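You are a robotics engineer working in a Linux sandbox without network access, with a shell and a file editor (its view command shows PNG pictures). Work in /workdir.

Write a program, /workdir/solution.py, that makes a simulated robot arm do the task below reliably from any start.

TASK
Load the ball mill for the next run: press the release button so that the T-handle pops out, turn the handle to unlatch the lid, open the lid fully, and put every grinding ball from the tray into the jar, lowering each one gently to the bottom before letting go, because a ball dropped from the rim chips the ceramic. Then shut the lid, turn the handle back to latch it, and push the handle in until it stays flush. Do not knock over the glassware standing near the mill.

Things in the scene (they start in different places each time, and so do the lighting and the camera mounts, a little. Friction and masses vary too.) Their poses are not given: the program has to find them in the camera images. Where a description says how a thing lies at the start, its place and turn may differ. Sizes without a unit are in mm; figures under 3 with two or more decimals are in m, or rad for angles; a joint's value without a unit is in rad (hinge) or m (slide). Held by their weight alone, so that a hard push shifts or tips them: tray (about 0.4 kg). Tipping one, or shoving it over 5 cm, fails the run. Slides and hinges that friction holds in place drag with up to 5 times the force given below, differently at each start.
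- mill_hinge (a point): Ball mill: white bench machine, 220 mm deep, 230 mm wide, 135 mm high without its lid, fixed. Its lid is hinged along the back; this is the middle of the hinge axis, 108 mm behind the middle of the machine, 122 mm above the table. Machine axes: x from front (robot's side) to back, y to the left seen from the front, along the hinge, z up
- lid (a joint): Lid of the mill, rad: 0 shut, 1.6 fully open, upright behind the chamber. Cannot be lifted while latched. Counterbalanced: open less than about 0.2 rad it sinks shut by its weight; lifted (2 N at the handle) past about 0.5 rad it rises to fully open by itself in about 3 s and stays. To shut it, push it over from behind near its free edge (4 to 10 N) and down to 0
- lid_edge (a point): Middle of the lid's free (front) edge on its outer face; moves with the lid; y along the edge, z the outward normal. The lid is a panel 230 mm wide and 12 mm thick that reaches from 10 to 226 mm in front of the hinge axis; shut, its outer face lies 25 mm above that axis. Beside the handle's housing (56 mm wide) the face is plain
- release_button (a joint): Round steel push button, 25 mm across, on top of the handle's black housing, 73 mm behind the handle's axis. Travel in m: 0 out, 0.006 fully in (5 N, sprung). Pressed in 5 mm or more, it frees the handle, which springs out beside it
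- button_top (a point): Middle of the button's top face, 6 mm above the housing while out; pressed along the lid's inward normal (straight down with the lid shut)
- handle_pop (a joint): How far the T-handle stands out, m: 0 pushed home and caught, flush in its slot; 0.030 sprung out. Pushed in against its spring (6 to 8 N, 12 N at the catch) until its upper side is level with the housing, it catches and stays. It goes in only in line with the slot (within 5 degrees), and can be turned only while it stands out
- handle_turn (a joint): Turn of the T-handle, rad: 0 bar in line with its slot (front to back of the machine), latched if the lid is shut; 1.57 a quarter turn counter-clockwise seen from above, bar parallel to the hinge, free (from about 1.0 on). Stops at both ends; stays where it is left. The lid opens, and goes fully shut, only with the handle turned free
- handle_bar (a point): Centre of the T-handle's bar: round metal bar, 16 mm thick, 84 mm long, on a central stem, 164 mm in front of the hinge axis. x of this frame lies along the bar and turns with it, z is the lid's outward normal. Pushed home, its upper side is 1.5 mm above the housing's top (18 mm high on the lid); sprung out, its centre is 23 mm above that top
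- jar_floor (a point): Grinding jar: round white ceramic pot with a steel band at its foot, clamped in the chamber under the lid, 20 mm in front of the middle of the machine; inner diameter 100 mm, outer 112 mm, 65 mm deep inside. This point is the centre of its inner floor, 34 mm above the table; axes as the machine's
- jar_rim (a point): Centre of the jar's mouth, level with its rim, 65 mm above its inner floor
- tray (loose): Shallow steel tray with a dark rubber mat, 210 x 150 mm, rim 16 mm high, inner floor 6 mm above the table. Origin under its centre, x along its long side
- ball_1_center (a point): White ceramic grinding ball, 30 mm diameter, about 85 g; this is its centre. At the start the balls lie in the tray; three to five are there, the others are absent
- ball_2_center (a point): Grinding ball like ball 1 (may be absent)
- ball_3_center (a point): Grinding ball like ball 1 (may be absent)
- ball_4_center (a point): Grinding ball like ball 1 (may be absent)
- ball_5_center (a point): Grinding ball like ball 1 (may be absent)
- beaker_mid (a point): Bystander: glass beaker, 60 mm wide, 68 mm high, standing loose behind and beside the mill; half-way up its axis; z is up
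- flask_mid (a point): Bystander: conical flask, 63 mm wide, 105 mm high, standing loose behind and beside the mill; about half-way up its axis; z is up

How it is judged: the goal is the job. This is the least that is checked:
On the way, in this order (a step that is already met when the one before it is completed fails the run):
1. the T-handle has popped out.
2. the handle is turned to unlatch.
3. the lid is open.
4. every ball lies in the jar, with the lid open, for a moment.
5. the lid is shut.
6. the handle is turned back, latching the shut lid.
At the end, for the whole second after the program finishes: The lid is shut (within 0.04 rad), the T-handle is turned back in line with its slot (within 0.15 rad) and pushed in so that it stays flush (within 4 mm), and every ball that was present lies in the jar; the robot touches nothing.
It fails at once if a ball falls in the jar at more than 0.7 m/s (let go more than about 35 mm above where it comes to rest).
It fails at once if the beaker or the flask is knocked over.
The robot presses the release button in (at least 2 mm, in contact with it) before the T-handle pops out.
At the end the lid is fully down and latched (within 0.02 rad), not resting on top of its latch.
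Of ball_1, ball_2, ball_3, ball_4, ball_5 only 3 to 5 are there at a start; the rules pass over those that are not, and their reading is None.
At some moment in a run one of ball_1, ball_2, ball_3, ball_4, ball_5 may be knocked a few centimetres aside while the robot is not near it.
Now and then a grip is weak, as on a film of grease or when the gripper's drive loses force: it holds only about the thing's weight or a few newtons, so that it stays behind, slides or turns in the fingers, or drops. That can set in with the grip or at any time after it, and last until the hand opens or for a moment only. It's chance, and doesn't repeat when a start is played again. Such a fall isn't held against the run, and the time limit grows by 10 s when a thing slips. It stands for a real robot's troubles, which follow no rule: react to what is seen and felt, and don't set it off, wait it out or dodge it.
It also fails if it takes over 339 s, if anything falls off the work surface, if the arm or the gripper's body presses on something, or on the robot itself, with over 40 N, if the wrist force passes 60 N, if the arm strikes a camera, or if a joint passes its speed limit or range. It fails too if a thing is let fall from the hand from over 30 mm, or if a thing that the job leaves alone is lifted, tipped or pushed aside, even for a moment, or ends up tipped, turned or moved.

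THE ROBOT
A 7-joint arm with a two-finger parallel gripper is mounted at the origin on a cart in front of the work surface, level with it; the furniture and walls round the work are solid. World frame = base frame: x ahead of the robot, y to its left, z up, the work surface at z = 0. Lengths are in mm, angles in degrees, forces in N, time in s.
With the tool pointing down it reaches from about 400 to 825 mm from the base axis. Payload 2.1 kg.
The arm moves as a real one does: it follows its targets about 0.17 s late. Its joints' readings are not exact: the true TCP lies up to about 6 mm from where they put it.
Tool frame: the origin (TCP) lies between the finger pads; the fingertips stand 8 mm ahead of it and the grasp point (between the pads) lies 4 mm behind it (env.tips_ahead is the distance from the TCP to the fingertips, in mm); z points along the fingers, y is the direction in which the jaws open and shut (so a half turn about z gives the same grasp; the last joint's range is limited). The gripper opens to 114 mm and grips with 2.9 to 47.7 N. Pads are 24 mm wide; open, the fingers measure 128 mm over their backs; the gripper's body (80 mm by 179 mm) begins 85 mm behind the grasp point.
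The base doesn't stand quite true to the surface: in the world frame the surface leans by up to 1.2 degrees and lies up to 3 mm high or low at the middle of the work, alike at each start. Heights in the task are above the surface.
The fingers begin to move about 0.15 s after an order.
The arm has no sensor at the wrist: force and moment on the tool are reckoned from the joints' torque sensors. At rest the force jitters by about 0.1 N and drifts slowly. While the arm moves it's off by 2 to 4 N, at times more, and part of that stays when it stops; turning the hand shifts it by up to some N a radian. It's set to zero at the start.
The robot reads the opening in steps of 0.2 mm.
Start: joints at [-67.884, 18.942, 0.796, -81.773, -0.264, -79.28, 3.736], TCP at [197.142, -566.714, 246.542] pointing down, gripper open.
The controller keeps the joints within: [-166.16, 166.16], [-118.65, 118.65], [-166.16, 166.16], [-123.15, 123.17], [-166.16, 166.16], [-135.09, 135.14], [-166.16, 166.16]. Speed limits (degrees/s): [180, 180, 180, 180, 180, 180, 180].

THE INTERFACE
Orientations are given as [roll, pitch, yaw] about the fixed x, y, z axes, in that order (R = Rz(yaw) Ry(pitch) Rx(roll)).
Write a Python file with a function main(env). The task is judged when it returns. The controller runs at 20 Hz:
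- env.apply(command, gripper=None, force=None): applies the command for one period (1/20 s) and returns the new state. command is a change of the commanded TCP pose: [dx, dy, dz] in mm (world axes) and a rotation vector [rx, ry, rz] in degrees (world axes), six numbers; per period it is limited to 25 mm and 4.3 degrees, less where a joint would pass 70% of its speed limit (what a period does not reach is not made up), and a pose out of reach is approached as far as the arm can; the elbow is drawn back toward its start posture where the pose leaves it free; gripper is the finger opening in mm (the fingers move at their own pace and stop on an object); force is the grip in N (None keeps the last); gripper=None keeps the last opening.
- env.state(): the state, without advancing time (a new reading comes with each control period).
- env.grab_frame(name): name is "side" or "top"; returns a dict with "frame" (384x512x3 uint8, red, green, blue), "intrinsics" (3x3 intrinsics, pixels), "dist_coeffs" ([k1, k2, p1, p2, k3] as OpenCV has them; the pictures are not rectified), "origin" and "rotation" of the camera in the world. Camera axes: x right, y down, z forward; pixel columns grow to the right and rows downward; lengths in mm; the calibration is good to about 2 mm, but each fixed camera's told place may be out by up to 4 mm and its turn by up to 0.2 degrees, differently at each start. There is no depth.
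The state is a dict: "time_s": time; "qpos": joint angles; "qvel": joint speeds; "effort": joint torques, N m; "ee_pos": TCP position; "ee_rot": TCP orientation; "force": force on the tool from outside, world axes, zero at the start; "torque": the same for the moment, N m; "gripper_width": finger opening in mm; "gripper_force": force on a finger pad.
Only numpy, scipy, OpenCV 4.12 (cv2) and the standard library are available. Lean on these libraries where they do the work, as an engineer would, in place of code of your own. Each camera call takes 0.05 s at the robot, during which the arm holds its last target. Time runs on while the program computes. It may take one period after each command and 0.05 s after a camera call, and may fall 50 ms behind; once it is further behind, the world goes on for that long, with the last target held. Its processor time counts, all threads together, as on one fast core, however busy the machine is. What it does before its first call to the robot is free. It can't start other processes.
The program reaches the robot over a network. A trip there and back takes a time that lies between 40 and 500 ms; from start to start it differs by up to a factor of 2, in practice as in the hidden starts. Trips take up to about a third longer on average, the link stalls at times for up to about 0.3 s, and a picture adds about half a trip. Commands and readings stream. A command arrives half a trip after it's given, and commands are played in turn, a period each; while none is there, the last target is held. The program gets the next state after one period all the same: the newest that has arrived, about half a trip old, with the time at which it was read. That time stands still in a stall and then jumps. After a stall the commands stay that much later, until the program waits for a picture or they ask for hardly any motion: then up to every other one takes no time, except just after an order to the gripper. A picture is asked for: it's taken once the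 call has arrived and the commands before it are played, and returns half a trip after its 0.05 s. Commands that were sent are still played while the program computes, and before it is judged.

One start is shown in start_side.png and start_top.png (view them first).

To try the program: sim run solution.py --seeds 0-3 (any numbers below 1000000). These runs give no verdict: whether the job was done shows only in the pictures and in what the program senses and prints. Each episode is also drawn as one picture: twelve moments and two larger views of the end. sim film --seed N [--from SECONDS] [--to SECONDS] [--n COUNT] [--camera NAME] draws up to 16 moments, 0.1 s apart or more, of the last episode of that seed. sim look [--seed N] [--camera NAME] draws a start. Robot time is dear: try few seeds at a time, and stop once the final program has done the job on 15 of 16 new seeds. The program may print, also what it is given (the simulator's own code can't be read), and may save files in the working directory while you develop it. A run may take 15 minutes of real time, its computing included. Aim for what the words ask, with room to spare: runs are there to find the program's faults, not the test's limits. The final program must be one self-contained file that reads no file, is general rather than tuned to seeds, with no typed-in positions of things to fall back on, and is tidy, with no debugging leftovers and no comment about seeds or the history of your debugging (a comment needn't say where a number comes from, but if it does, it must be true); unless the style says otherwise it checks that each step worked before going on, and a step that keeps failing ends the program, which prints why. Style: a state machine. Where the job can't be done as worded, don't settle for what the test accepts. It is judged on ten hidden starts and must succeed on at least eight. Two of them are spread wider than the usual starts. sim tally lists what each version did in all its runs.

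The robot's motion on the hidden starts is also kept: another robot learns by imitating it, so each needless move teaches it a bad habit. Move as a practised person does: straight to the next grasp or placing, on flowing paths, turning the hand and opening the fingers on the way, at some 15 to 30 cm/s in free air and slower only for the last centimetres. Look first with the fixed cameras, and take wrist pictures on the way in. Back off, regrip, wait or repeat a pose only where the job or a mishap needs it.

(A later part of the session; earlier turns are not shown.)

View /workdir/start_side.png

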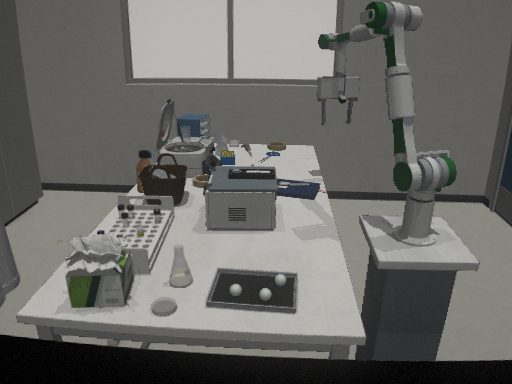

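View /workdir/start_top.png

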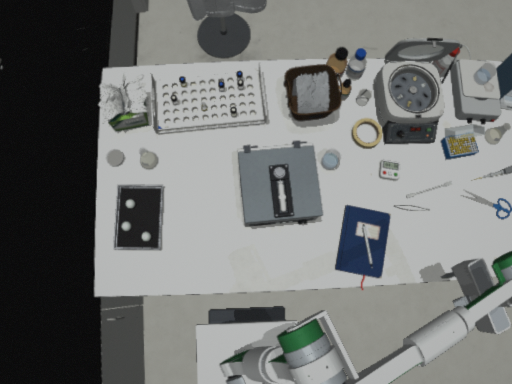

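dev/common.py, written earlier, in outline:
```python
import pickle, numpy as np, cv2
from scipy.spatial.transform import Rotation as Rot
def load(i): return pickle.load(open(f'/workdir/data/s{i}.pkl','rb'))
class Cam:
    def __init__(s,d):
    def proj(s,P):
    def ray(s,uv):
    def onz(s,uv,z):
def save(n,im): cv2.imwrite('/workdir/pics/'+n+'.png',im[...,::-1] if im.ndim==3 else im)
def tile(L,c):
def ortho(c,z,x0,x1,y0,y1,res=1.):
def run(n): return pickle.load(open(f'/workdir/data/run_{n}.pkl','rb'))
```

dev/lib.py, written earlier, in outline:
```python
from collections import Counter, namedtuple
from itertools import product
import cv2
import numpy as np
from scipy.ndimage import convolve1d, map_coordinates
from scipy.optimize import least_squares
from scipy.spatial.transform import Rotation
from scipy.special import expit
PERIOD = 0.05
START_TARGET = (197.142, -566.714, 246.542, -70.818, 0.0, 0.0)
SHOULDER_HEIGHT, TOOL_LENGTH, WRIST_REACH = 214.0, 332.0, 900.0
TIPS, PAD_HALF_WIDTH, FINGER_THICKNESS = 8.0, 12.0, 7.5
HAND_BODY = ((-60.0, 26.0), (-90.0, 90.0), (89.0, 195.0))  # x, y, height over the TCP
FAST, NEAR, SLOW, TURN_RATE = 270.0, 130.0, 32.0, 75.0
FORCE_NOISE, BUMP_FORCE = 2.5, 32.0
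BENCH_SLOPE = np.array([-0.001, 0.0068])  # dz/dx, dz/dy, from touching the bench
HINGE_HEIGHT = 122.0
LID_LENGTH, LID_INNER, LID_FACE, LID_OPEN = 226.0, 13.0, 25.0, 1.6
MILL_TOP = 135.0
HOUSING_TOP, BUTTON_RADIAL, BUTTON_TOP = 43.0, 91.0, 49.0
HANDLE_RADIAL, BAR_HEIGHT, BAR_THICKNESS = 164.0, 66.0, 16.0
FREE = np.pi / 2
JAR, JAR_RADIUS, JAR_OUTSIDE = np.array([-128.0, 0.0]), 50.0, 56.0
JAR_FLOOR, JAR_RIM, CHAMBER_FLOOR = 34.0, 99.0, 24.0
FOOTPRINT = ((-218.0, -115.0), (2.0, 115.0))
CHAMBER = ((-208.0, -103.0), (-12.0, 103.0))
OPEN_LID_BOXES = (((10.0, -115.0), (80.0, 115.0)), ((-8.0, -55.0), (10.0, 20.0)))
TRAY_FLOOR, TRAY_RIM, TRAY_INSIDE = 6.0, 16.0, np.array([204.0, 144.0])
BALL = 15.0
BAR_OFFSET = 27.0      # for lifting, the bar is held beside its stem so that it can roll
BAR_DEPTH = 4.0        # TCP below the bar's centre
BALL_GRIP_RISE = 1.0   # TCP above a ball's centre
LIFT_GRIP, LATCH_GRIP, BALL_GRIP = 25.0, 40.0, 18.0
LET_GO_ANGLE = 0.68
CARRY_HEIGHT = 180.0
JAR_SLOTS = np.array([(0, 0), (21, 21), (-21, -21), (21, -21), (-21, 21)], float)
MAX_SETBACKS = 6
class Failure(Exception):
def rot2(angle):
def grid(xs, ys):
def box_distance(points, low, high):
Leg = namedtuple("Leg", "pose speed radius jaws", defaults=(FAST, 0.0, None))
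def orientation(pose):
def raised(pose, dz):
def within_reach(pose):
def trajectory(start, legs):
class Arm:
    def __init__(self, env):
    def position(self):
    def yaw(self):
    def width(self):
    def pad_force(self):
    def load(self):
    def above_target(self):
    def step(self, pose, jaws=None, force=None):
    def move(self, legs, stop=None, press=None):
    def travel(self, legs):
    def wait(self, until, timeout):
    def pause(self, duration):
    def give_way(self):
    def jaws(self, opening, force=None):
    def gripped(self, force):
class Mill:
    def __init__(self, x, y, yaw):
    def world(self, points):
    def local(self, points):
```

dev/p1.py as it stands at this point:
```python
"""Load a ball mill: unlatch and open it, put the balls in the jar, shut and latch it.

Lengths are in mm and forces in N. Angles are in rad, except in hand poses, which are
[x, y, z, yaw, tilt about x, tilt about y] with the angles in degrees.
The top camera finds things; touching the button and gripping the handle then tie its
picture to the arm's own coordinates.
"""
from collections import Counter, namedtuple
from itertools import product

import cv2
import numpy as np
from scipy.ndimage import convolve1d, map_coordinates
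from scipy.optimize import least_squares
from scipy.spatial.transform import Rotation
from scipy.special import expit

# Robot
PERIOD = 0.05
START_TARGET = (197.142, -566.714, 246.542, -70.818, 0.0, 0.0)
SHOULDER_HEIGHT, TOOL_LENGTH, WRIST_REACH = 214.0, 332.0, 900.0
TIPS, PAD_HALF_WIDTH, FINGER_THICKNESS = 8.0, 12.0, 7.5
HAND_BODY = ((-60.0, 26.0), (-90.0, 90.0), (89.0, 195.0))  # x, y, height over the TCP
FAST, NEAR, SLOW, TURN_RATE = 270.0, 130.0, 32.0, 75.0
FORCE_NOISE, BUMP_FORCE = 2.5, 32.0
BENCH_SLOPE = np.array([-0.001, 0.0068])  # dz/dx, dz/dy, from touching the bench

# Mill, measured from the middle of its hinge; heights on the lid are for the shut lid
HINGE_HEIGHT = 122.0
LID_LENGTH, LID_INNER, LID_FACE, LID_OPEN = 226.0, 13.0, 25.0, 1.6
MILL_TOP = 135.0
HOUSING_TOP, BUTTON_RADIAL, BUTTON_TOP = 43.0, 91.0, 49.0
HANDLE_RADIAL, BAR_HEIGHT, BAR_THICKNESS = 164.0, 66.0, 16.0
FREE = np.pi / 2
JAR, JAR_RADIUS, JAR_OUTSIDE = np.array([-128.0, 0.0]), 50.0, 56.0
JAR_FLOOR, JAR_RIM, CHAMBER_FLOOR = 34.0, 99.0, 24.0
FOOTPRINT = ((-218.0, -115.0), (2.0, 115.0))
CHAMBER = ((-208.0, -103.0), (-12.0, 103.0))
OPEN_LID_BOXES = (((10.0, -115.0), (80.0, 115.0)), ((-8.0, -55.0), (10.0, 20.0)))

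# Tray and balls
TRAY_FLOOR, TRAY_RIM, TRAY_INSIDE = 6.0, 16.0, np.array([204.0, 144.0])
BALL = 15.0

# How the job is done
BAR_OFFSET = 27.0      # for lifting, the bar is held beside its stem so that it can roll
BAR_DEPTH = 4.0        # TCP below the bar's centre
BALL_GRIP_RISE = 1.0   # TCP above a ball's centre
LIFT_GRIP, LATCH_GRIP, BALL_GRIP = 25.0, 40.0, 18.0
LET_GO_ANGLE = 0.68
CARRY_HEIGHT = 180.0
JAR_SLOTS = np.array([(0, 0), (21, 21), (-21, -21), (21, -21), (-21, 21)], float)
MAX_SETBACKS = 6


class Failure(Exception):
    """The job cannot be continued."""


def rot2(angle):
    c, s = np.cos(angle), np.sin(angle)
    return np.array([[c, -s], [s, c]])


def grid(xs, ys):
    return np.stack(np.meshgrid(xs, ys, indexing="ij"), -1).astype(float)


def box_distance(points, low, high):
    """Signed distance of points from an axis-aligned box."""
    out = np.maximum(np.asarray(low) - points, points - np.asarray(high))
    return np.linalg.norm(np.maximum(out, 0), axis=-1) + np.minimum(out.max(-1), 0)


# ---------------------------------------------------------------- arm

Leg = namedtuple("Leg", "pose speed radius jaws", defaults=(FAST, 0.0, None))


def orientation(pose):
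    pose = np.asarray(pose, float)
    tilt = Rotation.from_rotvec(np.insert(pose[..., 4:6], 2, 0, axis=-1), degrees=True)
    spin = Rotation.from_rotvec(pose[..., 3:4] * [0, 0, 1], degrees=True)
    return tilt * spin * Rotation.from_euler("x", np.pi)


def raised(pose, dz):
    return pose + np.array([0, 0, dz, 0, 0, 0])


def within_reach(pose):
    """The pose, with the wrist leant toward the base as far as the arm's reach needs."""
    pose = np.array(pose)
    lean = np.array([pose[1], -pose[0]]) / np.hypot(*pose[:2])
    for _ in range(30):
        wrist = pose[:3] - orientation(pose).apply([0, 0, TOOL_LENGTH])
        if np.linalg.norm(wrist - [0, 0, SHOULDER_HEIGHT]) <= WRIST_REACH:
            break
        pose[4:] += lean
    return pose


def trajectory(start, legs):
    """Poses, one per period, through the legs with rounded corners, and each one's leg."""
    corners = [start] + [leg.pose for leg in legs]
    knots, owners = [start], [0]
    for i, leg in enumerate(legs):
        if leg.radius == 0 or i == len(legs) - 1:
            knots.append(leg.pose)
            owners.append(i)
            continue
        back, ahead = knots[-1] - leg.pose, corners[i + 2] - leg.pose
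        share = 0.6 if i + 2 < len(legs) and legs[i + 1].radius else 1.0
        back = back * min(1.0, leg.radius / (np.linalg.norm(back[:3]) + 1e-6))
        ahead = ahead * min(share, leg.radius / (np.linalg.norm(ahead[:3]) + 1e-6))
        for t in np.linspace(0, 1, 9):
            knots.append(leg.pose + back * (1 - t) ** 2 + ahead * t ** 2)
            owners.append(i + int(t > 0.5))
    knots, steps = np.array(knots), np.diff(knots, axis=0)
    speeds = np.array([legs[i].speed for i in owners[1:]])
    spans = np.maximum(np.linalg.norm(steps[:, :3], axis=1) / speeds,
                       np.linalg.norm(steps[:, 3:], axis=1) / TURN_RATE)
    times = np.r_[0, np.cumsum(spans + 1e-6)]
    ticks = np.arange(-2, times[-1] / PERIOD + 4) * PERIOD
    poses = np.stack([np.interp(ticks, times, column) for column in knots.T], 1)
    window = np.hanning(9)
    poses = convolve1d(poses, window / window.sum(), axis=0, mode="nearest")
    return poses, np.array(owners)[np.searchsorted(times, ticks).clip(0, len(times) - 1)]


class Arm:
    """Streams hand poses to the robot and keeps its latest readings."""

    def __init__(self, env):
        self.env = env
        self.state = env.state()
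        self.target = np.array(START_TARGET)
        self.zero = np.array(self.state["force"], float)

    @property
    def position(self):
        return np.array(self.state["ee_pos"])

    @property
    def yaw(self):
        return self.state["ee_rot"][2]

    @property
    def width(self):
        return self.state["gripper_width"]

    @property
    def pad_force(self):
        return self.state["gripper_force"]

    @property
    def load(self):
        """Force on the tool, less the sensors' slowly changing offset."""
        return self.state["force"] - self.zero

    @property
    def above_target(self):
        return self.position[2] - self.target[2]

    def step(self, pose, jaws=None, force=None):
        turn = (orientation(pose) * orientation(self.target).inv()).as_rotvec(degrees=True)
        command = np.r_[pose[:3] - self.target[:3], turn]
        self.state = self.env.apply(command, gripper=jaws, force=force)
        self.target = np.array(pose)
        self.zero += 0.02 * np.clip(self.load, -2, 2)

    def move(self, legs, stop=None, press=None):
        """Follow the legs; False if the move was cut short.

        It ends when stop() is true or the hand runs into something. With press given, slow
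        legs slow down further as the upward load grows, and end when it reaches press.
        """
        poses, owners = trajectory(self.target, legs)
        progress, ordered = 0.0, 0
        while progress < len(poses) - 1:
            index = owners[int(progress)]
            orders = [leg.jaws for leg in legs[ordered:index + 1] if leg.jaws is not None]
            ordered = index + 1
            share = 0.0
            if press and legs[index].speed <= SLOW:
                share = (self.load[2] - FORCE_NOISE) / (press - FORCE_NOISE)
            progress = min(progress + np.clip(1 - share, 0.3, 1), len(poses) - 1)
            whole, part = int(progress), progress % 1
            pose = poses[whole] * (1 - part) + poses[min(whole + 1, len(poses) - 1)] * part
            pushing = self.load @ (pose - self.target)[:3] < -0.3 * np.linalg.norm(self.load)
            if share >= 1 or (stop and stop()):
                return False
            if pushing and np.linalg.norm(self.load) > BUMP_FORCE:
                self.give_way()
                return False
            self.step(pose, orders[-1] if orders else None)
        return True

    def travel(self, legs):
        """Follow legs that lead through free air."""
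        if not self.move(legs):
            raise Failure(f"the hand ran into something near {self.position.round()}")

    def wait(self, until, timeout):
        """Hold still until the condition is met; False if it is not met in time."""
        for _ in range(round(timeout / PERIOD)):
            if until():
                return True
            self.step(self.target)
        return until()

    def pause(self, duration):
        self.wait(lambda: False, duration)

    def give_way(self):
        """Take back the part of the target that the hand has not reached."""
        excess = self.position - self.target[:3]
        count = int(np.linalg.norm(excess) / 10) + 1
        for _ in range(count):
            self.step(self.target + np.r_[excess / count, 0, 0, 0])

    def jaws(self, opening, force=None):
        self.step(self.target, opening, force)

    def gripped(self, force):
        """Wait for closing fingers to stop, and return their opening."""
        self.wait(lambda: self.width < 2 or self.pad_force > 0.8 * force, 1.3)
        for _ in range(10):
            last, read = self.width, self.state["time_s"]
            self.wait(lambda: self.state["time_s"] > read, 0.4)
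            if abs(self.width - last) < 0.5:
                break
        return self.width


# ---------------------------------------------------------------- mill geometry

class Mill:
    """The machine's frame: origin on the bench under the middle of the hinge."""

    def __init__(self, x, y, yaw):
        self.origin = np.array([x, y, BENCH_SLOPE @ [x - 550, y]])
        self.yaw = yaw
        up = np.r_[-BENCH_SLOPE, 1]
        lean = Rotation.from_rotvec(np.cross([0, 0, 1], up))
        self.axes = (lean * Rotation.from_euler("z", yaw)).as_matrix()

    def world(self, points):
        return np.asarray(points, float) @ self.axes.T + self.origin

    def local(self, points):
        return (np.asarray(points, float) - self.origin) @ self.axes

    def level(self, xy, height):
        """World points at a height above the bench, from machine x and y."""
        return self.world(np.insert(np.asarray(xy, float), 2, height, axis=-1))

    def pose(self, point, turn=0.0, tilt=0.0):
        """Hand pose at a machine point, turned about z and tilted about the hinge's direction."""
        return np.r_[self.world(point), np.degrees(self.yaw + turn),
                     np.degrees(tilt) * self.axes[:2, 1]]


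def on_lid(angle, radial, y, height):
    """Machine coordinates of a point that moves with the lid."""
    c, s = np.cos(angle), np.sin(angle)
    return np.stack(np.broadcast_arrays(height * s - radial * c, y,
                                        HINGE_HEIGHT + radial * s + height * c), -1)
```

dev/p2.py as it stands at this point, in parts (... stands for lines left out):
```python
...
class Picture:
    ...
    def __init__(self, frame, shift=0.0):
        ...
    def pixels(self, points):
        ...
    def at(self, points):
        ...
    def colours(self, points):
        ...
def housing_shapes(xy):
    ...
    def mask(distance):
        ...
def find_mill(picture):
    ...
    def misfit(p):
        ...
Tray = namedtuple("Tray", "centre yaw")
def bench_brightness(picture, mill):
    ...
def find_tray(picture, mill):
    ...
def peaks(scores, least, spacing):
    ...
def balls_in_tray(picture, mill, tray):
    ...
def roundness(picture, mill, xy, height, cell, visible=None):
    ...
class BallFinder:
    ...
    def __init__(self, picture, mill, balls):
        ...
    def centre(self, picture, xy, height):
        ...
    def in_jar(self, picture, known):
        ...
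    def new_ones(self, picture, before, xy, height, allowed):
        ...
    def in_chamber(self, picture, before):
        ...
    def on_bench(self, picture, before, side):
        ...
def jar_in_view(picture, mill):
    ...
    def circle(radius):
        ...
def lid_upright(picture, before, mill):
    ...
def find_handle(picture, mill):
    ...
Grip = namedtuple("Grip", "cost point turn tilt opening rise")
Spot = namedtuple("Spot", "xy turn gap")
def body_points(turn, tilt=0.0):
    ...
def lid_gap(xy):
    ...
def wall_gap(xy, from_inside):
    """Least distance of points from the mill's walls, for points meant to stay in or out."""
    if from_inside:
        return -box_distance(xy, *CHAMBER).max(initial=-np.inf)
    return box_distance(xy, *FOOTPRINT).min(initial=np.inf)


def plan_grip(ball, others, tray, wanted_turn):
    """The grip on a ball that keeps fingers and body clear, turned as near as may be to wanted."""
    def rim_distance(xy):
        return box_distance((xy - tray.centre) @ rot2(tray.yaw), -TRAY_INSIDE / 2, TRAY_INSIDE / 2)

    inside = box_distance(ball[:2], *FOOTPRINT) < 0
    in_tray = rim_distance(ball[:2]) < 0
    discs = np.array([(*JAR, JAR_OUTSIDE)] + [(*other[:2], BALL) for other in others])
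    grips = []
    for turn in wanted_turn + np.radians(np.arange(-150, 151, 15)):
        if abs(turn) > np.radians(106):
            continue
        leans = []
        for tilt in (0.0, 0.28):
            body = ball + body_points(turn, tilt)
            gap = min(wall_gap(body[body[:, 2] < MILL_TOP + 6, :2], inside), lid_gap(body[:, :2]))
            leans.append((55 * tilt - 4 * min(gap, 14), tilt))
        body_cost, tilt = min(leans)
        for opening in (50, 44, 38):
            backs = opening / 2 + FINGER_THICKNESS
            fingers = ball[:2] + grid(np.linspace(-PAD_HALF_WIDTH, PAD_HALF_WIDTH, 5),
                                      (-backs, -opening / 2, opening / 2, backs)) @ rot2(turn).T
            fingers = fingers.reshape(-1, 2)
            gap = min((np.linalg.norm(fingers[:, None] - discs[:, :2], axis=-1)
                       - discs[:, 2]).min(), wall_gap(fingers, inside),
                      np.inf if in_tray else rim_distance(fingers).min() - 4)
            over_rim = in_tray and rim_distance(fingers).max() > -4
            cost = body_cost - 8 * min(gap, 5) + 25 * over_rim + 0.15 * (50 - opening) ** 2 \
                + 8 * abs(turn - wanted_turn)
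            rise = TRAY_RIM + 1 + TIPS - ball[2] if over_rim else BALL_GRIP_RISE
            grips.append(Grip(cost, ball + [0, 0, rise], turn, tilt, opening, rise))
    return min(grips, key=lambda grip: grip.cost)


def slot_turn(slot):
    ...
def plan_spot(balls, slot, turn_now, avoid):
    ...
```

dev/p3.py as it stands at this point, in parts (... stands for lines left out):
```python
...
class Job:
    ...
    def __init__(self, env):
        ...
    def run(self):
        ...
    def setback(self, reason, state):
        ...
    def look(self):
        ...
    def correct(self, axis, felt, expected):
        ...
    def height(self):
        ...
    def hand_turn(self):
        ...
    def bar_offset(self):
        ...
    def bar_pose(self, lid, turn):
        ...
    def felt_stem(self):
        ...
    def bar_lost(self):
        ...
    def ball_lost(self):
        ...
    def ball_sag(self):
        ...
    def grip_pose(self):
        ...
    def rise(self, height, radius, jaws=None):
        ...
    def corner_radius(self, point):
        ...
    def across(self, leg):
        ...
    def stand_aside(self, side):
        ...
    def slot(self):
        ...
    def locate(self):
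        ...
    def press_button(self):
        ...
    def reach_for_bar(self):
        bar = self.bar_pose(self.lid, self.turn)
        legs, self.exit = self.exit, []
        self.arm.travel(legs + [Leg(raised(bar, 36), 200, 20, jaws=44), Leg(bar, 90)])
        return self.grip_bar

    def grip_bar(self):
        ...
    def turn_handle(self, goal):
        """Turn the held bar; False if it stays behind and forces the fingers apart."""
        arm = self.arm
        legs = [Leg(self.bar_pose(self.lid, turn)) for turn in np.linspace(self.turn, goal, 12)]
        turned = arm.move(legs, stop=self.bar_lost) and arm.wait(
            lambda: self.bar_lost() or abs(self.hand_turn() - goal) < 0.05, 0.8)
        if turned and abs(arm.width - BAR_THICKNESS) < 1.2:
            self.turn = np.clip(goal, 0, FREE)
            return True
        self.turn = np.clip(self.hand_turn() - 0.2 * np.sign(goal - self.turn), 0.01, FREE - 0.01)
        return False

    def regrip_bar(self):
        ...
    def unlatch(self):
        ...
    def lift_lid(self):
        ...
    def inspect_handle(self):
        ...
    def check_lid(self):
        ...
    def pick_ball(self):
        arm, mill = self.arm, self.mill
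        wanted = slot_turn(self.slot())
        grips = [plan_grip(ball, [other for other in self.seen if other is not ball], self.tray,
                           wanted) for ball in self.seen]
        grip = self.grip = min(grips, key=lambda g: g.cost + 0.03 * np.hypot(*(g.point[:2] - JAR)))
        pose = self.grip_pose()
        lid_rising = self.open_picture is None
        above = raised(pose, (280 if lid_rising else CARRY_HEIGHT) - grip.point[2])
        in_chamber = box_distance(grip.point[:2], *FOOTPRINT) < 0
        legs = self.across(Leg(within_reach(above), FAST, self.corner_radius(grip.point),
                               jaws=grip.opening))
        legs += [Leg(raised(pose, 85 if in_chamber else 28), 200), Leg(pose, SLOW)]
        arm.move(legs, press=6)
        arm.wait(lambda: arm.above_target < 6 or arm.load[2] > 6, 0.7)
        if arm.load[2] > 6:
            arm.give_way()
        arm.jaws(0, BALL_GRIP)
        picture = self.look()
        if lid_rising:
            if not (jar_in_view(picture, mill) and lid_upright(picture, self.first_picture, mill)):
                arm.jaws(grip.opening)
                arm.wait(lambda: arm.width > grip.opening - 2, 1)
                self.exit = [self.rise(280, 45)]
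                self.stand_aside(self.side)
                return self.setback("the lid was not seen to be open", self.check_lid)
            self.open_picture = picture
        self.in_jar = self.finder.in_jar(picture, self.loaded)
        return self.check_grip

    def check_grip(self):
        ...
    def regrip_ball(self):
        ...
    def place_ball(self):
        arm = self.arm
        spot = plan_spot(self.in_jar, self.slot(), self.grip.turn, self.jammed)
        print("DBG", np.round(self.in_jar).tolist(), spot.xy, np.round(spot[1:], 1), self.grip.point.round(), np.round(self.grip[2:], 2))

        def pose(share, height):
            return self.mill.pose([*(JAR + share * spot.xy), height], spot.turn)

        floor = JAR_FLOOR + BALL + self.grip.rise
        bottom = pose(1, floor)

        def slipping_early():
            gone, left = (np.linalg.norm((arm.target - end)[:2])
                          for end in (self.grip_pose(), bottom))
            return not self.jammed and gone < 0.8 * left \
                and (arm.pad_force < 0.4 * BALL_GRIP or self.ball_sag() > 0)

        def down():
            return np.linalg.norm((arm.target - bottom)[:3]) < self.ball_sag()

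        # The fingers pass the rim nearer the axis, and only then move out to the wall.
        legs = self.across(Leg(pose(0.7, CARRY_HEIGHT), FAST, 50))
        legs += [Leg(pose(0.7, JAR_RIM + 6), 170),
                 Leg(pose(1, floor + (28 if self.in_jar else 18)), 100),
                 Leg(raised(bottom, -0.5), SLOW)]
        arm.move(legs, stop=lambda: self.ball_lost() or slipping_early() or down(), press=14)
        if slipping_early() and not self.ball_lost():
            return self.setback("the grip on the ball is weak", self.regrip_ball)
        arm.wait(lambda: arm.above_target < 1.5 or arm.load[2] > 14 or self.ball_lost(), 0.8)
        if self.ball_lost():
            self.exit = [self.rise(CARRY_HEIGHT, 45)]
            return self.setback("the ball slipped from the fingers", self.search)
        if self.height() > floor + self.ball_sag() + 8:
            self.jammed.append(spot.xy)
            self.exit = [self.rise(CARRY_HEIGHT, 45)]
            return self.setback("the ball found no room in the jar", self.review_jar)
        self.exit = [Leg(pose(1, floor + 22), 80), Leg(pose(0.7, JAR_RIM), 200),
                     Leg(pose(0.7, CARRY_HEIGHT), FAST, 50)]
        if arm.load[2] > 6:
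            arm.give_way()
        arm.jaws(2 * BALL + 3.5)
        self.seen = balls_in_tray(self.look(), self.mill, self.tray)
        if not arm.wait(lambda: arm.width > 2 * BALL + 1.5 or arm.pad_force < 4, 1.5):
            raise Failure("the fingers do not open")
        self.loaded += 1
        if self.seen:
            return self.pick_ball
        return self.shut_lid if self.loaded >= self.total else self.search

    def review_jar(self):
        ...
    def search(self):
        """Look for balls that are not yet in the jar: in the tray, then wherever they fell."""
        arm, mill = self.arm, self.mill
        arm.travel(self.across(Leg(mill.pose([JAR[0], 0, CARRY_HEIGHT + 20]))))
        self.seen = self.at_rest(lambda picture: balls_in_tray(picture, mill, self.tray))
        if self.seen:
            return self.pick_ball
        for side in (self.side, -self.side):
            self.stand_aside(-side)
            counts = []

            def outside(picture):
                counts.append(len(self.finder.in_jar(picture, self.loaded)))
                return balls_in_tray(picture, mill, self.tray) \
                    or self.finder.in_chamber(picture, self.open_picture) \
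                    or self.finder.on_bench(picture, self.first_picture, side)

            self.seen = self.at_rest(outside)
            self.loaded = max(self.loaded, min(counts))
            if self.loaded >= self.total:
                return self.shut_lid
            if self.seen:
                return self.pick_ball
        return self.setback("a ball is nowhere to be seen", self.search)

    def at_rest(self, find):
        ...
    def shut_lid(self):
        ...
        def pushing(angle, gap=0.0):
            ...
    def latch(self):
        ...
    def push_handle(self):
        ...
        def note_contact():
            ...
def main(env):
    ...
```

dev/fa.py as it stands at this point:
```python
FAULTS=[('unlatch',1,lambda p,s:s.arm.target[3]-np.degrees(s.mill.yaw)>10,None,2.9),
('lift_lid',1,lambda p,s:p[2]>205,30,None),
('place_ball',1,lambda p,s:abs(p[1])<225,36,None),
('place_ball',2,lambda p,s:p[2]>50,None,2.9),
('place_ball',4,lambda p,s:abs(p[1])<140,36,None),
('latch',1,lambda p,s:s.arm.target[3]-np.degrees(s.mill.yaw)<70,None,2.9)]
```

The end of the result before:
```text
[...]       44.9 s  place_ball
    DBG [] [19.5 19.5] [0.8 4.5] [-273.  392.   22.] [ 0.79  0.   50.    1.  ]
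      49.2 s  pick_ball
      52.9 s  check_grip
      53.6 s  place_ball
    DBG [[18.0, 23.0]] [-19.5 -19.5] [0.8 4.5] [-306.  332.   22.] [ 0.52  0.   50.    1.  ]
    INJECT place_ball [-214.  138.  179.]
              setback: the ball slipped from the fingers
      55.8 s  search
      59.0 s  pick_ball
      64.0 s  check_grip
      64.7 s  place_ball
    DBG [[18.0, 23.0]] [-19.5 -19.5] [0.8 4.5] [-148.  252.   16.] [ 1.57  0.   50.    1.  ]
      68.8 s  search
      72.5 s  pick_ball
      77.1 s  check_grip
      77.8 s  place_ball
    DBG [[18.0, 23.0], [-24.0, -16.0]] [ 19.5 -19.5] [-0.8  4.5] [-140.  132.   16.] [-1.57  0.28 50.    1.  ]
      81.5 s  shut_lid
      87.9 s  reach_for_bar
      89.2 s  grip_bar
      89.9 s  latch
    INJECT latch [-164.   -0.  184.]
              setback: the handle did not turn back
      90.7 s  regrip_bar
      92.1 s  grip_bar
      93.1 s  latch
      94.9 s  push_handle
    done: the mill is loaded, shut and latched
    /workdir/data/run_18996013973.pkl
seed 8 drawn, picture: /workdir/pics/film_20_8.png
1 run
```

```bash
cd /workdir/dev; python3 -c "
from common import *
import lib
from lib import *
for n in (18996013973,18747667769,18721286155):
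  L,P=run(n);V=np.array([l['qvel'] for l in L]);print(abs(V).max(0),[round(L[i]['time_s'],1) for i in abs(V).argmax(0)], np.array([l['qpos'] for l in L]).min(0),np.array([l['qpos'] for l in L]).max(0))
L,P=run(18996013973);dump(L,7.2,9.6,2);dump(L,90,92,2)
p0=Picture(P[0]);m=find_mill(p0);tr=find_tray(p0,m);bs=balls_in_tray(p0,m,tr);bf=BallFinder(p0,m,bs)
pk=lib.peaks
def pp(s,l,sp):
    print('   ',[(i,round(float(s[i]),2)) for i in pk(s,.7,sp)]);return pk(s,l,sp)
lib.peaks=pp
F=[]
for p in P:
  t=p['s']['time_s']
  if 56<t<59.2 or 70<t<73:
    print(t,bf.on_bench(Picture(p),p0,1));F.append(p['frame'])
save('t',tile(F[-4:],2))
"
```

View /workdir/pics/t.png

View /workdir/pics/film_20_8.png

```text
[ 35.5  27.5  17.1  42.9  27.9  38.8 164.1] [74.5, 84.7, 14.8, 84.6, 78.8, 22.2, 90.6] [ -67.9    4.8  -12.8 -115.6  -13.8 -105.9 -101.8] [ 49.3  40.6  22.  -34.8   4.8 -46.8 115.6]
[30.9 29.3 17.2 44.6 26.4 32.5 99.8] [11.3, 58.1, 20.0, 58.1, 10.6, 56.2, 11.7] [ -67.9    3.4  -15.3 -115.1   -6.6 -102.   -82.3] [ 42.4  32.   18.5 -48.6   5.4 -47.  101.9]
[27.5 32.9 15.  51.5 23.9 34.8 89.3] [31.4, 36.8, 23.0, 36.8, 5.3, 10.5, 27.4] [ -67.9    5.   -11.5 -110.7  -11.5 -104.8  -82.8] [ 30.2  36.8  20.6 -39.4   5.5 -48.2 100.3]
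136 7.27 [574.7   5.8 185.4] [ 0.2 -2.3  0.1] [9.4 0.8 3.4] 7.8 15.7 28.9 None
138 7.39 [574.2   7.2 185.4] [ 0.7 -3.7  0. ] [9.1 0.4 4.2] 7.9 15.7 28.9 None
140 7.47 [573.1  10.  185.4] [ 1.8 -6.5  0. ] [9.1 0.6 4.5] 7.9 15.7 28.9 None
142 7.59 [571.6  13.2 185.4] [ 3.4 -9.6 -0. ] [9.3 0.5 4.6] 8.0 15.7 28.9 None
144 7.67 [569.6  16.1 185.5] [  5.3 -12.6  -0. ] [9.2 0.7 4.5] 8.0 15.7 28.9 None
146 7.76 [567.3  18.7 185.5] [  7.6 -15.1  -0.1] [8.9 1.2 4.7] 8.6 15.7 28.8 None
148 7.89 [564.7  21.1 185.5] [  9.4 -16.8  -0.5] [ 9.9  0.5 -0.2] 13.3 17.1 4.8 None
150 7.97 [561.7  23.  185.5] [ 11.6 -18.7  -0.9] [ 9.9 -0.6  2.5] 17.7 18.8 4.9 None
152 8.08 [558.6  24.6 185.5] [ 13.3 -20.3  -1.2] [10.  -3.   3.3] 25.4 22.0 4.7 None
154 8.19 [558.6  24.6 185.5] [ 11.3 -20.3  -1.2] [11.1 -3.8  1.7] 33.2 26.3 6.3 None
156 8.29 [558.6  24.6 185.5] [  8.6 -19.8  -1.3] [10.2 -3.6  2.1] 40.4 32.8 6.9 None
158 8.38 [558.6  24.6 185.5] [  5.9 -19.9  -1.2] [10.7 -4.   1.7] 47.1 38.8 7.6 None
160 8.47 [558.8  24.3 185.5] [  2.8 -20.4  -1.2] [ 9.6 -4.1  2.2] 53.7 44.7 7.6 None
162 8.59 [559.9  23.  185.5] [ -0.6 -18.5  -1.1] [11.2 -5.7  0.7] 61.3 48.8 7.5 None
164 8.69 [561.9  20.7 185.5] [ -3.8 -15.7  -1.1] [11.7 -3.6  1.2] 64.3 51.0 7.2 None
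166 8.78 [564.2  18.2 185.5] [ -6.5 -13.   -1.1] [10.7 -3.2  1.7] 65.5 51.8 7.2 None
168 8.89 [566.4  15.6 185.5] [ -8.8 -10.4  -1.1] [11.5 -2.4  1.3] 65.9 52.0 7.2 None
170 8.98 [568.6  13.  185.4] [-11.1  -7.7  -1. ] [13.2 -2.2  1.2] 65.5 52.0 7.0 None
172 9.09 [570.9  10.5 185.4] [-13.4  -3.9  -1. ] [13.1 -1.7  1.1] 62.8 52.0 6.0 None
174 9.18 [572.9   8.1 185.4] [-15.    0.4  -1.1] [ 9.9 -0.   2.1] 58.4 52.0 4.3 None
176 9.29 [574.2   6.7 185.4] [-15.3   4.7  -1.3] [7.9 3.8 2.8] 51.6 52.0 3.1 None
178 9.39 [574.5   6.3 185.4] [-13.9   7.8  -1.8] [8.7 3.7 1.1] 44.6 52.0 1.4 None
180 9.47 [574.5   6.3 185.4] [-8.2  9.9 -2.2] [10.7  5.1 -1.4] 39.0 52.0 0.0 0
182 9.55 [574.5   6.3 185.4] [-6.4 13.  -2.3] [ 9.8  6.1 -1.7] 33.9 52.0 0.2 None
1602 90.02 [548.4  -0.2 185.4] [-0.6 -0.3  0.1] [ 9.4 10.4  2.3] 97.9 15.7 39.9 None
1604 90.1 [548.4  -0.2 185.4] [-0.6 -0.2  0. ] [ 9.2 10.6  3.3] 97.9 15.7 39.9 None
1606 90.22 [548.4  -0.2 185.4] [-0.6 -0.3 -0. ] [ 9.2 10.3  4.9] 97.9 15.7 39.9 None
1608 90.31 [548.4  -0.2 185.4] [-0.6 -0.3 -0. ] [ 9.  10.5  4.9] 97.5 15.5 39.8 None
1610 90.41 [548.4  -0.2 185.4] [-0.6 -0.2 -0. ] [ 9.  10.4  5.4] 95.9 15.5 40.0 None
1612 90.51 [548.4  -0.2 185.4] [-0.6 -0.2 -0. ] [9.9 9.6 4.1] 90.7 15.5 40.0 None
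1614 90.61 [548.4  -0.2 185.4] [-0.7 -0.2 -0.5] [11.1  9.5  3. ] 83.6 17.5 3.2 None
1616 90.72 [548.4  -0.2 185.4] [-0.7  0.  -1. ] [10.4  9.5  1.9] 75.8 20.6 3.7 None
1618 90.81 [548.4  -0.2 185.4] [-0.6  0.3 -1.4] [11.1  8.5  2.8] 69.1 23.9 4.5 None
1620 90.91 [548.4  -0.2 185.4] [-0.7  0.5 -1.6] [10.4  7.   2.2] 61.8 27.7 6.1 None
1622 91.01 [548.4  -0.2 185.4] [-0.7  0.6 -1.8] [11.7  6.6  1.8] 54.6 32.2 9.1 None
1624 91.12 [548.4  -0.2 185.4] [-0.6  0.6 -1.8] [12.2  6.   1.5] 47.8 33.0 9.4 None
1626 91.22 [548.4  -0.2 185.4] [-0.5  0.9 -2. ] [11.8  4.9 -0.9] 44.2 37.7 0.0 None
1628 91.31 [548.4  -0.2 185.4] [-0.7  0.5 -2. ] [10.4  4.5 -0.4] 42.6 48.1 0.0 None
1630 91.41 [548.4  -0.2 185.4] [-0.6  0.6 -1.7] [10.1  4.3 -0. ] 42.2 51.6 0.0 None
1632 91.51 [548.4  -0.2 185.4] [-0.5  0.1 -1.4] [10.1  4.4 -0.1] 41.9 52.0 0.0 None
1634 91.62 [548.4  -0.2 185.4] [-0.3  0.1 -1.4] [10.   4.6  0.1] 41.9 52.0 0.0 None
1636 91.72 [548.4  -0.2 185.4] [-0.   0.2 -1.5] [11.1  4.9  0.2] 42.8 52.0 0.0 None
1638 91.81 [548.4  -0.2 185.4] [ 0.6  0.2 -1.1] [11.2  5.  -0.5] 45.5 52.0 0.0 None
1640 91.91 [548.4  -0.2 185.4] [ 1.6  0.2 -0.2] [11.5  5.4  0.6] 50.6 52.0 0.0 None
    [((166, 502), 0.92), ((170, 441), 0.86), ((283, 421), 0.72)]
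57.15 [array([-148.,  252.,   15.]), array([-140.,  130.,   15.])]
    [((166, 502), 0.92), ((170, 441), 0.86), ((285, 422), 0.71)]
57.5083 [array([-148.,  252.,   15.]), array([-140.,  130.,   15.])]
    [((170, 441), 0.86), ((123, 380), 0.73), ((282, 420), 0.71)]
70.65 [array([-140.,  130.,   15.])]
    [((170, 441), 0.85), ((284, 421), 0.71), ((124, 380), 0.7)]
70.9917 [array([-140.,  130.,   15.])]
    [((299, 373), 0.84), ((170, 442), 0.83)]
72.9 [array([118.,  -6.,  15.]), array([-140.,  132.,   15.])]
```

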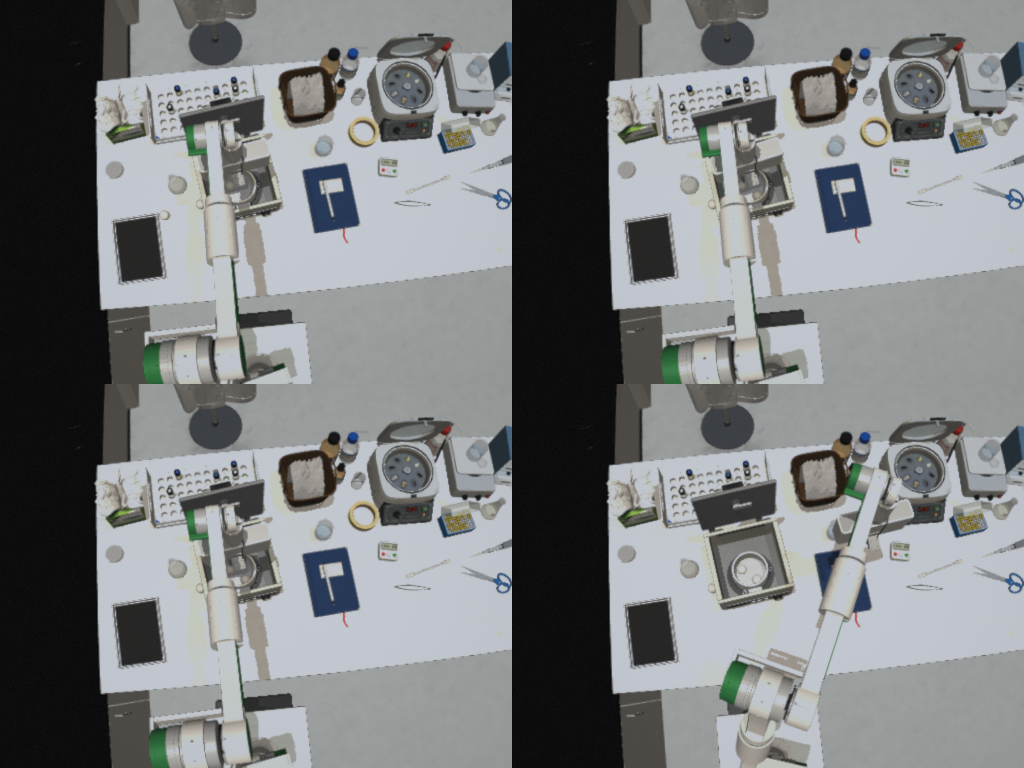

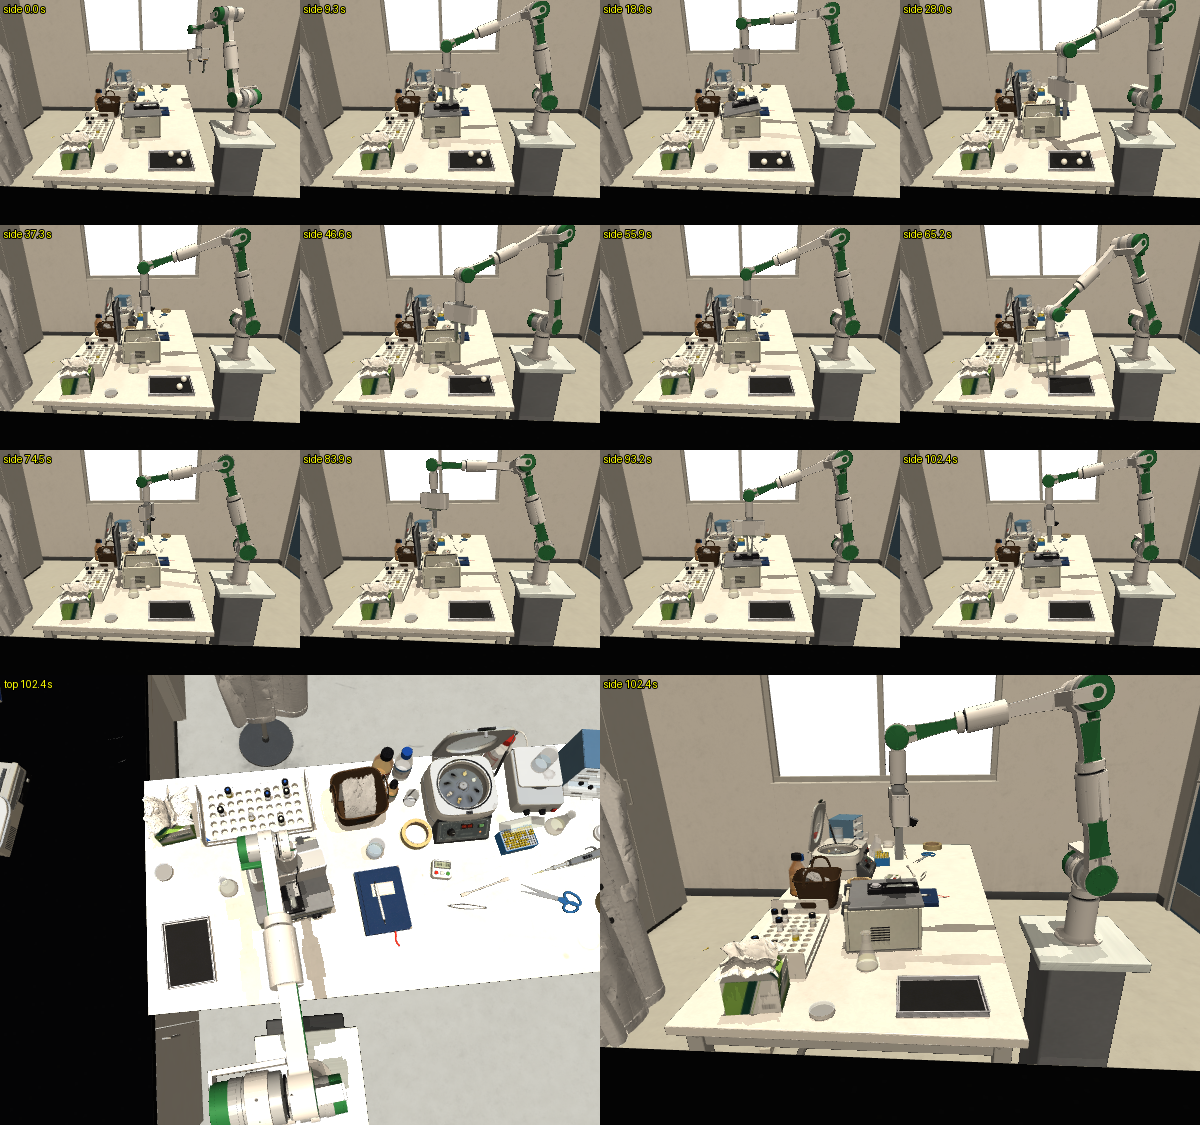

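```bash
cd /workdir/dev; python3 - <<'E'
import numpy as np
from scipy.spatial.transform import Rotation as R
for q in (-123.15,-118,-30,-20,-10):
    r=R.from_euler('y',-q,degrees=True);w=np.array([0,66.44,475.03])+r.apply([-67.32,-36.06,451.52]);print(q,np.linalg.norm(w))
def edit(f,*pairs):
    s=open(f).read()
    for a,b in pairs:
        assert s.count(a)==1,a
        s=s.replace(a,b)
    open(f,'w').write(s)
edit('p1.py',
('WRIST_REACH = 214.0, 332.0, 900.0','WRIST_REACH = 214.0, 332.0, (480.0, 900.0)'),
('''leant toward the base as far as the arm's reach needs.''','''leant in or out as far as the arm's reach needs.'''),
('''        if np.linalg.norm(wrist - [0, 0, SHOULDER_HEIGHT]) <= WRIST_REACH:
            break
        pose[4:] += lean
''','''        reach = np.linalg.norm(wrist - [0, 0, SHOULDER_HEIGHT])
        if WRIST_REACH[0] <= reach <= WRIST_REACH[1]:
            break
        pose[4:] += lean if reach > WRIST_REACH[1] else -lean
'''),
('"pose speed radius jaws", defaults=(FAST, 0.0, None))','"pose speed radius jaws turn_rate", defaults=(FAST, 0.0, None, TURN_RATE))'),
('''    speeds = np.array([legs[i].speed for i in owners[1:]])
''','''    speeds, rates = np.array([(legs[i].speed, legs[i].turn_rate) for i in owners[1:]]).T
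'''),('axis=1) / TURN_RATE)','axis=1) / rates)'),
('LET_GO_ANGLE = 0.68','HANDLE_RATE = 50.0\nLET_GO_ANGLE = 0.68'))
edit('p2.py',
('def plan_grip(ball, others, tray, wanted_turn):','def plan_grip(ball, others, wanted_turn, mill, tray, before):'),
('''    """The grip on a ball that keeps fingers and body clear, turned as near as may be to wanted."""
''','''    """The grip on a ball that keeps fingers and body clear, turned as near as may be to wanted.

    Round a ball on the open bench, whatever stands out in the picture before is avoided.
    """
'''),
('''    inside = box_distance(ball[:2], *FOOTPRINT) < 0
''','''    def clutter(xy):
        if inside or in_tray:
            return 0.0
        shades = np.log([before.at(mill.level(xy, height)) + 5 for height in (0, 30, 60)])
        return np.mean(abs(shades - bench) > 0.1)

    bench = np.log(bench_brightness(before, mill) + 5)
    x, y, _ = mill.world(ball)
    bearing = np.arctan2(y, x) - mill.yaw
    inside = box_distance(ball[:2], *FOOTPRINT) < 0
'''),
('if abs(turn) > np.radians(106):','if abs(turn) > np.radians(106) or abs(turn - bearing) > np.radians(148):'),
('+ 8 * abs(turn - wanted_turn)','+ 8 * abs(turn - wanted_turn) + 60 * clutter(fingers)'))
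edit('p3.py',
('''        grips = [plan_grip(ball, [other for other in self.seen if other is not ball], self.tray,
                           wanted) for ball in self.seen]''','''        grips = [plan_grip(ball, [other for other in self.seen if other is not ball], wanted,
                           mill, self.tray, self.first_picture) for ball in self.seen]'''),
('''        legs = [Leg(self.bar_pose(self.lid, turn)) for turn in np.linspace(self.turn, goal, 12)]
        turned = arm.move(legs, stop=self.bar_lost) and arm.wait(
            lambda: self.bar_lost() or abs(self.hand_turn() - goal) < 0.05, 0.8)
''','''        legs = [Leg(self.bar_pose(self.lid, turn), turn_rate=HANDLE_RATE)
                for turn in np.linspace(self.turn, goal, 12)]
        turned = arm.move(legs, stop=lambda: self.bar_lost() or arm.pad_force < 8) and arm.wait(
            lambda: self.bar_lost() or abs(self.hand_turn() - goal) < 0.05, 0.8)
'''),
('''        self.arm.travel(legs + [Leg(raised(bar, 36), 200, 20, jaws=44), Leg(bar, 90)])
''','''        if not self.arm.move(legs + [Leg(raised(bar, 36), 200, 20, jaws=44), Leg(bar, 90)]):
            return self.setback("the fingers missed the bar", self.inspect_handle)
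'''),
('''            if self.seen:
                return self.pick_ball
        return self.setback("a ball''','''            if self.seen:
                del self.seen[self.total - self.loaded:]
                return self.pick_ball
        return self.setback("a ball'''))
E
cat p1.py p2.py > lib.py; python3 -c "
from common import *
from lib import *
L,P=run(18085435272);p0=Picture(P[0]);m=find_mill(p0);tr=find_tray(p0,m);print(balls_in_tray(Picture(P[10]),m,tr),[plan_grip(b,[],.785,m,tr,p0) for b in balls_in_tray(Picture(P[10]),m,tr)])
for n in (18996013973,18747667769,18721286155,18085435272,18084097071):
  L,P=run(n);print([round(max(abs(l['effort'][6]) for l in L[a:b]),2) for a,b in ((100,200),(-220,-1))])
"
cat > fa.py <<'E'
FAULTS=[('place_ball',1,lambda p,s:abs(p[1])<108,36,None),
('lift_lid',1,lambda p,s:p[2]>238,30,None),
('latch',1,lambda p,s:s.arm.target[3]-np.degrees(s.mill.yaw)<60,None,2.9)]
E
cat p1.py p2.py p3.py inject.py fa.py logwrap.py > r.py; cat p1.py p2.py p3.py logwrap.py > n.py; cd ..; sim run dev/r.py --seeds 8; sim run dev/n.py --seeds 2,12,13,14
```

```text
-123.15 503.9361279031899
-118 538.5727492920375
-30 915.673315199439
-20 927.3373953233696
-10 931.9543934582299
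[array([-167.8, -212.9,   21. ])] [Grip(cost=np.float64(-71.0), point=array([-167.8, -212.9,   25. ]), turn=np.float64(0.785), tilt=0.0, opening=50, rise=np.float64(4.0))]
[np.float64(1.0), np.float64(0.82)]
[np.float64(0.55), np.float64(0.42)]
[np.float64(1.95), np.float64(1.77)]
[np.float64(0.61), np.float64(0.59)]
[np.float64(2.5), np.float64(2.24)]
seed 8: ran (73.46 s, 0.14 s of it while the program computed)
  peaks (forces smoothed over 0.04 s; joint_speed as a share of its limit): {'wrist_N': 22.79, 'joint_speed': 0.82}
  printed:
       0.0 s  locate
              3 balls
       0.0 s  press_button
       5.1 s  reach_for_bar
       6.3 s  grip_bar
       7.1 s  unlatch
       9.7 s  lift_lid
    INJECT lift_lid [-129.   27.  239.]
      11.0 s  pick_ball
      15.2 s  check_grip
      16.0 s  place_ball
    DBG [] [19.5 19.5] [0.8 4.5] [-243.  323.   22.] [ 0.79  0.   50.    1.  ]
    INJECT place_ball [-150.  100.  179.]
              setback: the ball slipped from the fingers
      18.4 s  search
      19.5 s  pick_ball
      23.6 s  check_grip
      24.1 s  place_ball
    DBG [] [19.5 19.5] [0.8 4.5] [-273.  392.   22.] [ 0.79  0.   50.    1.  ]
      28.7 s  pick_ball
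      32.4 s  check_grip
      33.0 s  place_ball
    DBG [[17.0, 22.0]] [-19.5 -19.5] [0.8 4.5] [-306.  332.   22.] [ 0.52  0.   50.    1.  ]
      37.4 s  search
      41.2 s  pick_ball
      46.8 s  check_grip
      47.4 s  place_ball
    DBG [[-22.0, -15.0], [-10.0, 28.0]] [ 19.5 -19.5] [-0.8  4.5] [-120.   82.   40.] [ 1.57  0.   50.    1.  ]
      52.0 s  shut_lid
      58.4 s  reach_for_bar
      59.7 s  grip_bar
      60.5 s  latch
    INJECT latch [-164.   -0.  184.]
              setback: the handle did not turn back
      61.6 s  regrip_bar
      63.0 s  grip_bar
      63.9 s  latch
      66.1 s  push_handle
    done: the mill is loaded, shut and latched
    /workdir/data/run_19187271089.pkl
seed 8 drawn, picture: /workdir/pics/film_21_8.png
1 run
seed 2: ran (72.39 s, 0.12 s of it while the program computed)
  peaks (forces smoothed over 0.04 s; joint_speed as a share of its limit): {'wrist_N': 19.45, 'joint_speed': 0.43}
  printed:
       0.0 s  locate
              5 balls
       0.0 s  press_button
       4.7 s  reach_for_bar
       6.2 s  grip_bar
       7.0 s  unlatch
       9.3 s  lift_lid
      10.9 s  pick_ball
      14.6 s  check_grip
      15.3 s  place_ball
    DBG [] [0. 0.] [ 0.  24.5] [ -53. -226.   22.] [ 0.  0. 50.  1.]
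      19.3 s  pick_ball
      22.8 s  check_grip
      23.4 s  place_ball
    DBG [[-3.0, 4.0]] [21. 21.] [0.8 2. ] [ -68. -290.   22.] [ 0.79  0.   50.    1.  ]
      27.8 s  pick_ball
      31.5 s  check_grip
      32.3 s  place_ball
    DBG [[-4.0, 3.0], [19.0, 21.0]] [-21. -21.] [0.8 2. ] [-142. -299.   22.] [ 0.79  0.   50.    1.  ]
      36.5 s  pick_ball
      40.4 s  check_grip
      41.1 s  place_ball
    DBG [[-3.0, 4.0], [-22.0, -19.0], [20.0, 22.0]] [ 19.5 -19.5] [-0.8  3.5] [-118. -223.   22.] [-1.31  0.   50.    1.  ]
      45.3 s  pick_ball
      49.2 s  check_grip
      49.9 s  place_ball
    DBG [[19.0, -16.0], [-3.0, 5.0], [-22.0, -19.0], [20.0, 22.0]] [-21.  21.] [-0.8 -3. ] [  -0. -279.   22.] [ 0.  0. 50.  1.]
      54.6 s  shut_lid
      61.1 s  reach_for_bar
      62.4 s  grip_bar
      63.2 s  latch
      65.6 s  push_handle
    done: the mill is loaded, shut and latched
    /workdir/data/run_19276903608.pkl
seed 12: ran (74.23 s, 0.15 s of it while the program computed)
  peaks (forces smoothed over 0.04 s; joint_speed as a share of its limit): {'wrist_N': 23.89, 'joint_speed': 0.47}
  printed:
       0.0 s  locate
              4 balls
       0.0 s  press_button
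       5.0 s  reach_for_bar
       6.5 s  grip_bar
       7.4 s  unlatch
      10.0 s  lift_lid
      11.4 s  pick_ball
      15.3 s  check_grip
              setback: the fingers missed the ball
      16.4 s  search
      18.4 s  pick_ball
      22.1 s  check_grip
      22.8 s  place_ball
    DBG [] [19.5 19.5] [0.8 4.5] [ -59. -254.   22.] [ 1.05  0.   50.    1.  ]
      26.8 s  pick_ball
      30.6 s  check_grip
      31.2 s  place_ball
    DBG [[19.0, 22.0]] [-19.5 -19.5] [0.8 4.5] [-148. -335.   22.] [ 1.05  0.   50.    1.  ]
      35.8 s  pick_ball
      40.0 s  check_grip
      40.9 s  place_ball
    DBG [[19.0, 22.0], [-20.0, -17.0]] [ 21. -21.] [-0.8  2.6] [  -8. -235.   25.] [-0.79  0.   50.    4.  ]
      45.4 s  pick_ball
      49.6 s  check_grip
      50.4 s  place_ball
    DBG [[19.0, 22.0], [-20.0, -17.0], [12.0, -24.0]] [-19.5  13.5] [-1.3  1.7] [  -4. -345.   25.] [-0.79  0.   50.    4.  ]
      55.4 s  shut_lid
      62.2 s  reach_for_bar
      63.5 s  grip_bar
      64.3 s  latch
      66.8 s  push_handle
    done: the mill is loaded, shut and latched
    /workdir/data/run_19271528537.pkl
seed 13: ran (74.77 s, 0.15 s of it while the program computed)
  peaks (forces smoothed over 0.04 s; joint_speed as a share of its limit): {'wrist_N': 18.81, 'joint_speed': 0.4}
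  printed:
       0.0 s  locate
              5 balls
       0.0 s  press_button
       4.8 s  reach_for_bar
       6.3 s  grip_bar
       7.0 s  unlatch
       9.4 s  lift_lid
      10.9 s  pick_ball
      14.8 s  check_grip
      15.6 s  place_ball
    DBG [] [0. 0.] [ 0.  24.5] [-105. -316.   22.] [ 0.  0. 50.  1.]
              setback: the grip on the ball is weak
      15.8 s  regrip_ball
      17.3 s  check_grip
      17.9 s  place_ball
    DBG [] [0. 0.] [ 0.  24.5] [-105. -316.   22.] [ 0.  0. 50.  1.]
      22.1 s  pick_ball
      26.0 s  check_grip
      26.7 s  place_ball
    DBG [[-2.0, 3.0]] [21. 21.] [0.8 2. ] [ -48. -363.   22.] [ 0.52  0.   50.    1.  ]
      31.4 s  pick_ball
      34.9 s  check_grip
      35.6 s  place_ball
    DBG [[20.0, 23.0], [-3.0, 3.0]] [-21. -21.] [0.8 2.5] [-166. -321.   22.] [ 1.31  0.   50.    1.  ]
      39.9 s  pick_ball
      43.7 s  check_grip
      44.3 s  place_ball
    DBG [[-1.0, 6.0], [23.0, 25.0], [-20.0, -18.0]] [ 21. -21.] [-0.8  2.6] [-106. -388.   22.] [-0.79  0.   50.    1.  ]
      48.7 s  pick_ball
      52.1 s  check_grip
      52.7 s  place_ball
    DBG [[-1.0, 6.0], [23.0, 25.0], [18.0, -19.0], [-20.0, -18.0]] [-21.  21.] [-0.8 -2.3] [-143. -299.   22.] [-1.31  0.   50.    1.  ]
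      56.9 s  shut_lid
      63.3 s  reach_for_bar
      64.4 s  grip_bar
      65.4 s  latch
      67.8 s  push_handle
    done: the mill is loaded, shut and latched
    /workdir/data/run_19283568423.pkl
seed 14: ran (62.46 s, 0.17 s of it while the program computed)
  peaks (forces smoothed over 0.04 s; joint_speed as a share of its limit): {'wrist_N': 18.7, 'joint_speed': 0.56}
  printed:
       0.0 s  locate
              4 balls
       0.0 s  press_button
       4.8 s  reach_for_bar
       6.0 s  grip_bar
       6.6 s  unlatch
       9.1 s  lift_lid
      10.5 s  pick_ball
      14.2 s  check_grip
      14.8 s  place_ball
    DBG [] [19.5 19.5] [0.8 4.5] [-68. 320.  22.] [ 0.79  0.   50.    1.  ]
      18.9 s  pick_ball
      22.6 s  check_grip
      23.4 s  place_ball
    DBG [[14.0, 23.0]] [-19.5 -19.5] [0.8 4.5] [-41. 251.  22.] [ 1.05  0.   50.    1.  ]
      27.9 s  pick_ball
      31.7 s  check_grip
      32.3 s  place_ball
    DBG [[14.0, 23.0], [-24.0, -16.0]] [ 19.5 -19.5] [-0.8  4.5] [-13. 332.  22.] [-1.05  0.   50.    1.  ]
      36.8 s  pick_ball
      40.3 s  check_grip
      40.9 s  place_ball
    DBG [[23.0, -24.0], [14.0, 23.0], [-24.0, -16.0]] [-16.5  15. ] [0.8 0.2] [ 38. 270.  22.] [-0.26  0.   50.    1.  ]
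      45.6 s  shut_lid
      51.2 s  reach_for_bar
      52.5 s  grip_bar
      53.3 s  latch
      55.6 s  push_handle
    done: the mill is loaded, shut and latched
    /workdir/data/run_19264157845.pkl
seed 2 drawn, picture: /workdir/pics/film_25_2.png
seed 12 drawn, picture: /workdir/pics/film_25_12.png
seed 13 drawn, picture: /workdir/pics/film_25_13.png
seed 14 drawn, picture: /workdir/pics/film_25_14.png
4 run
```

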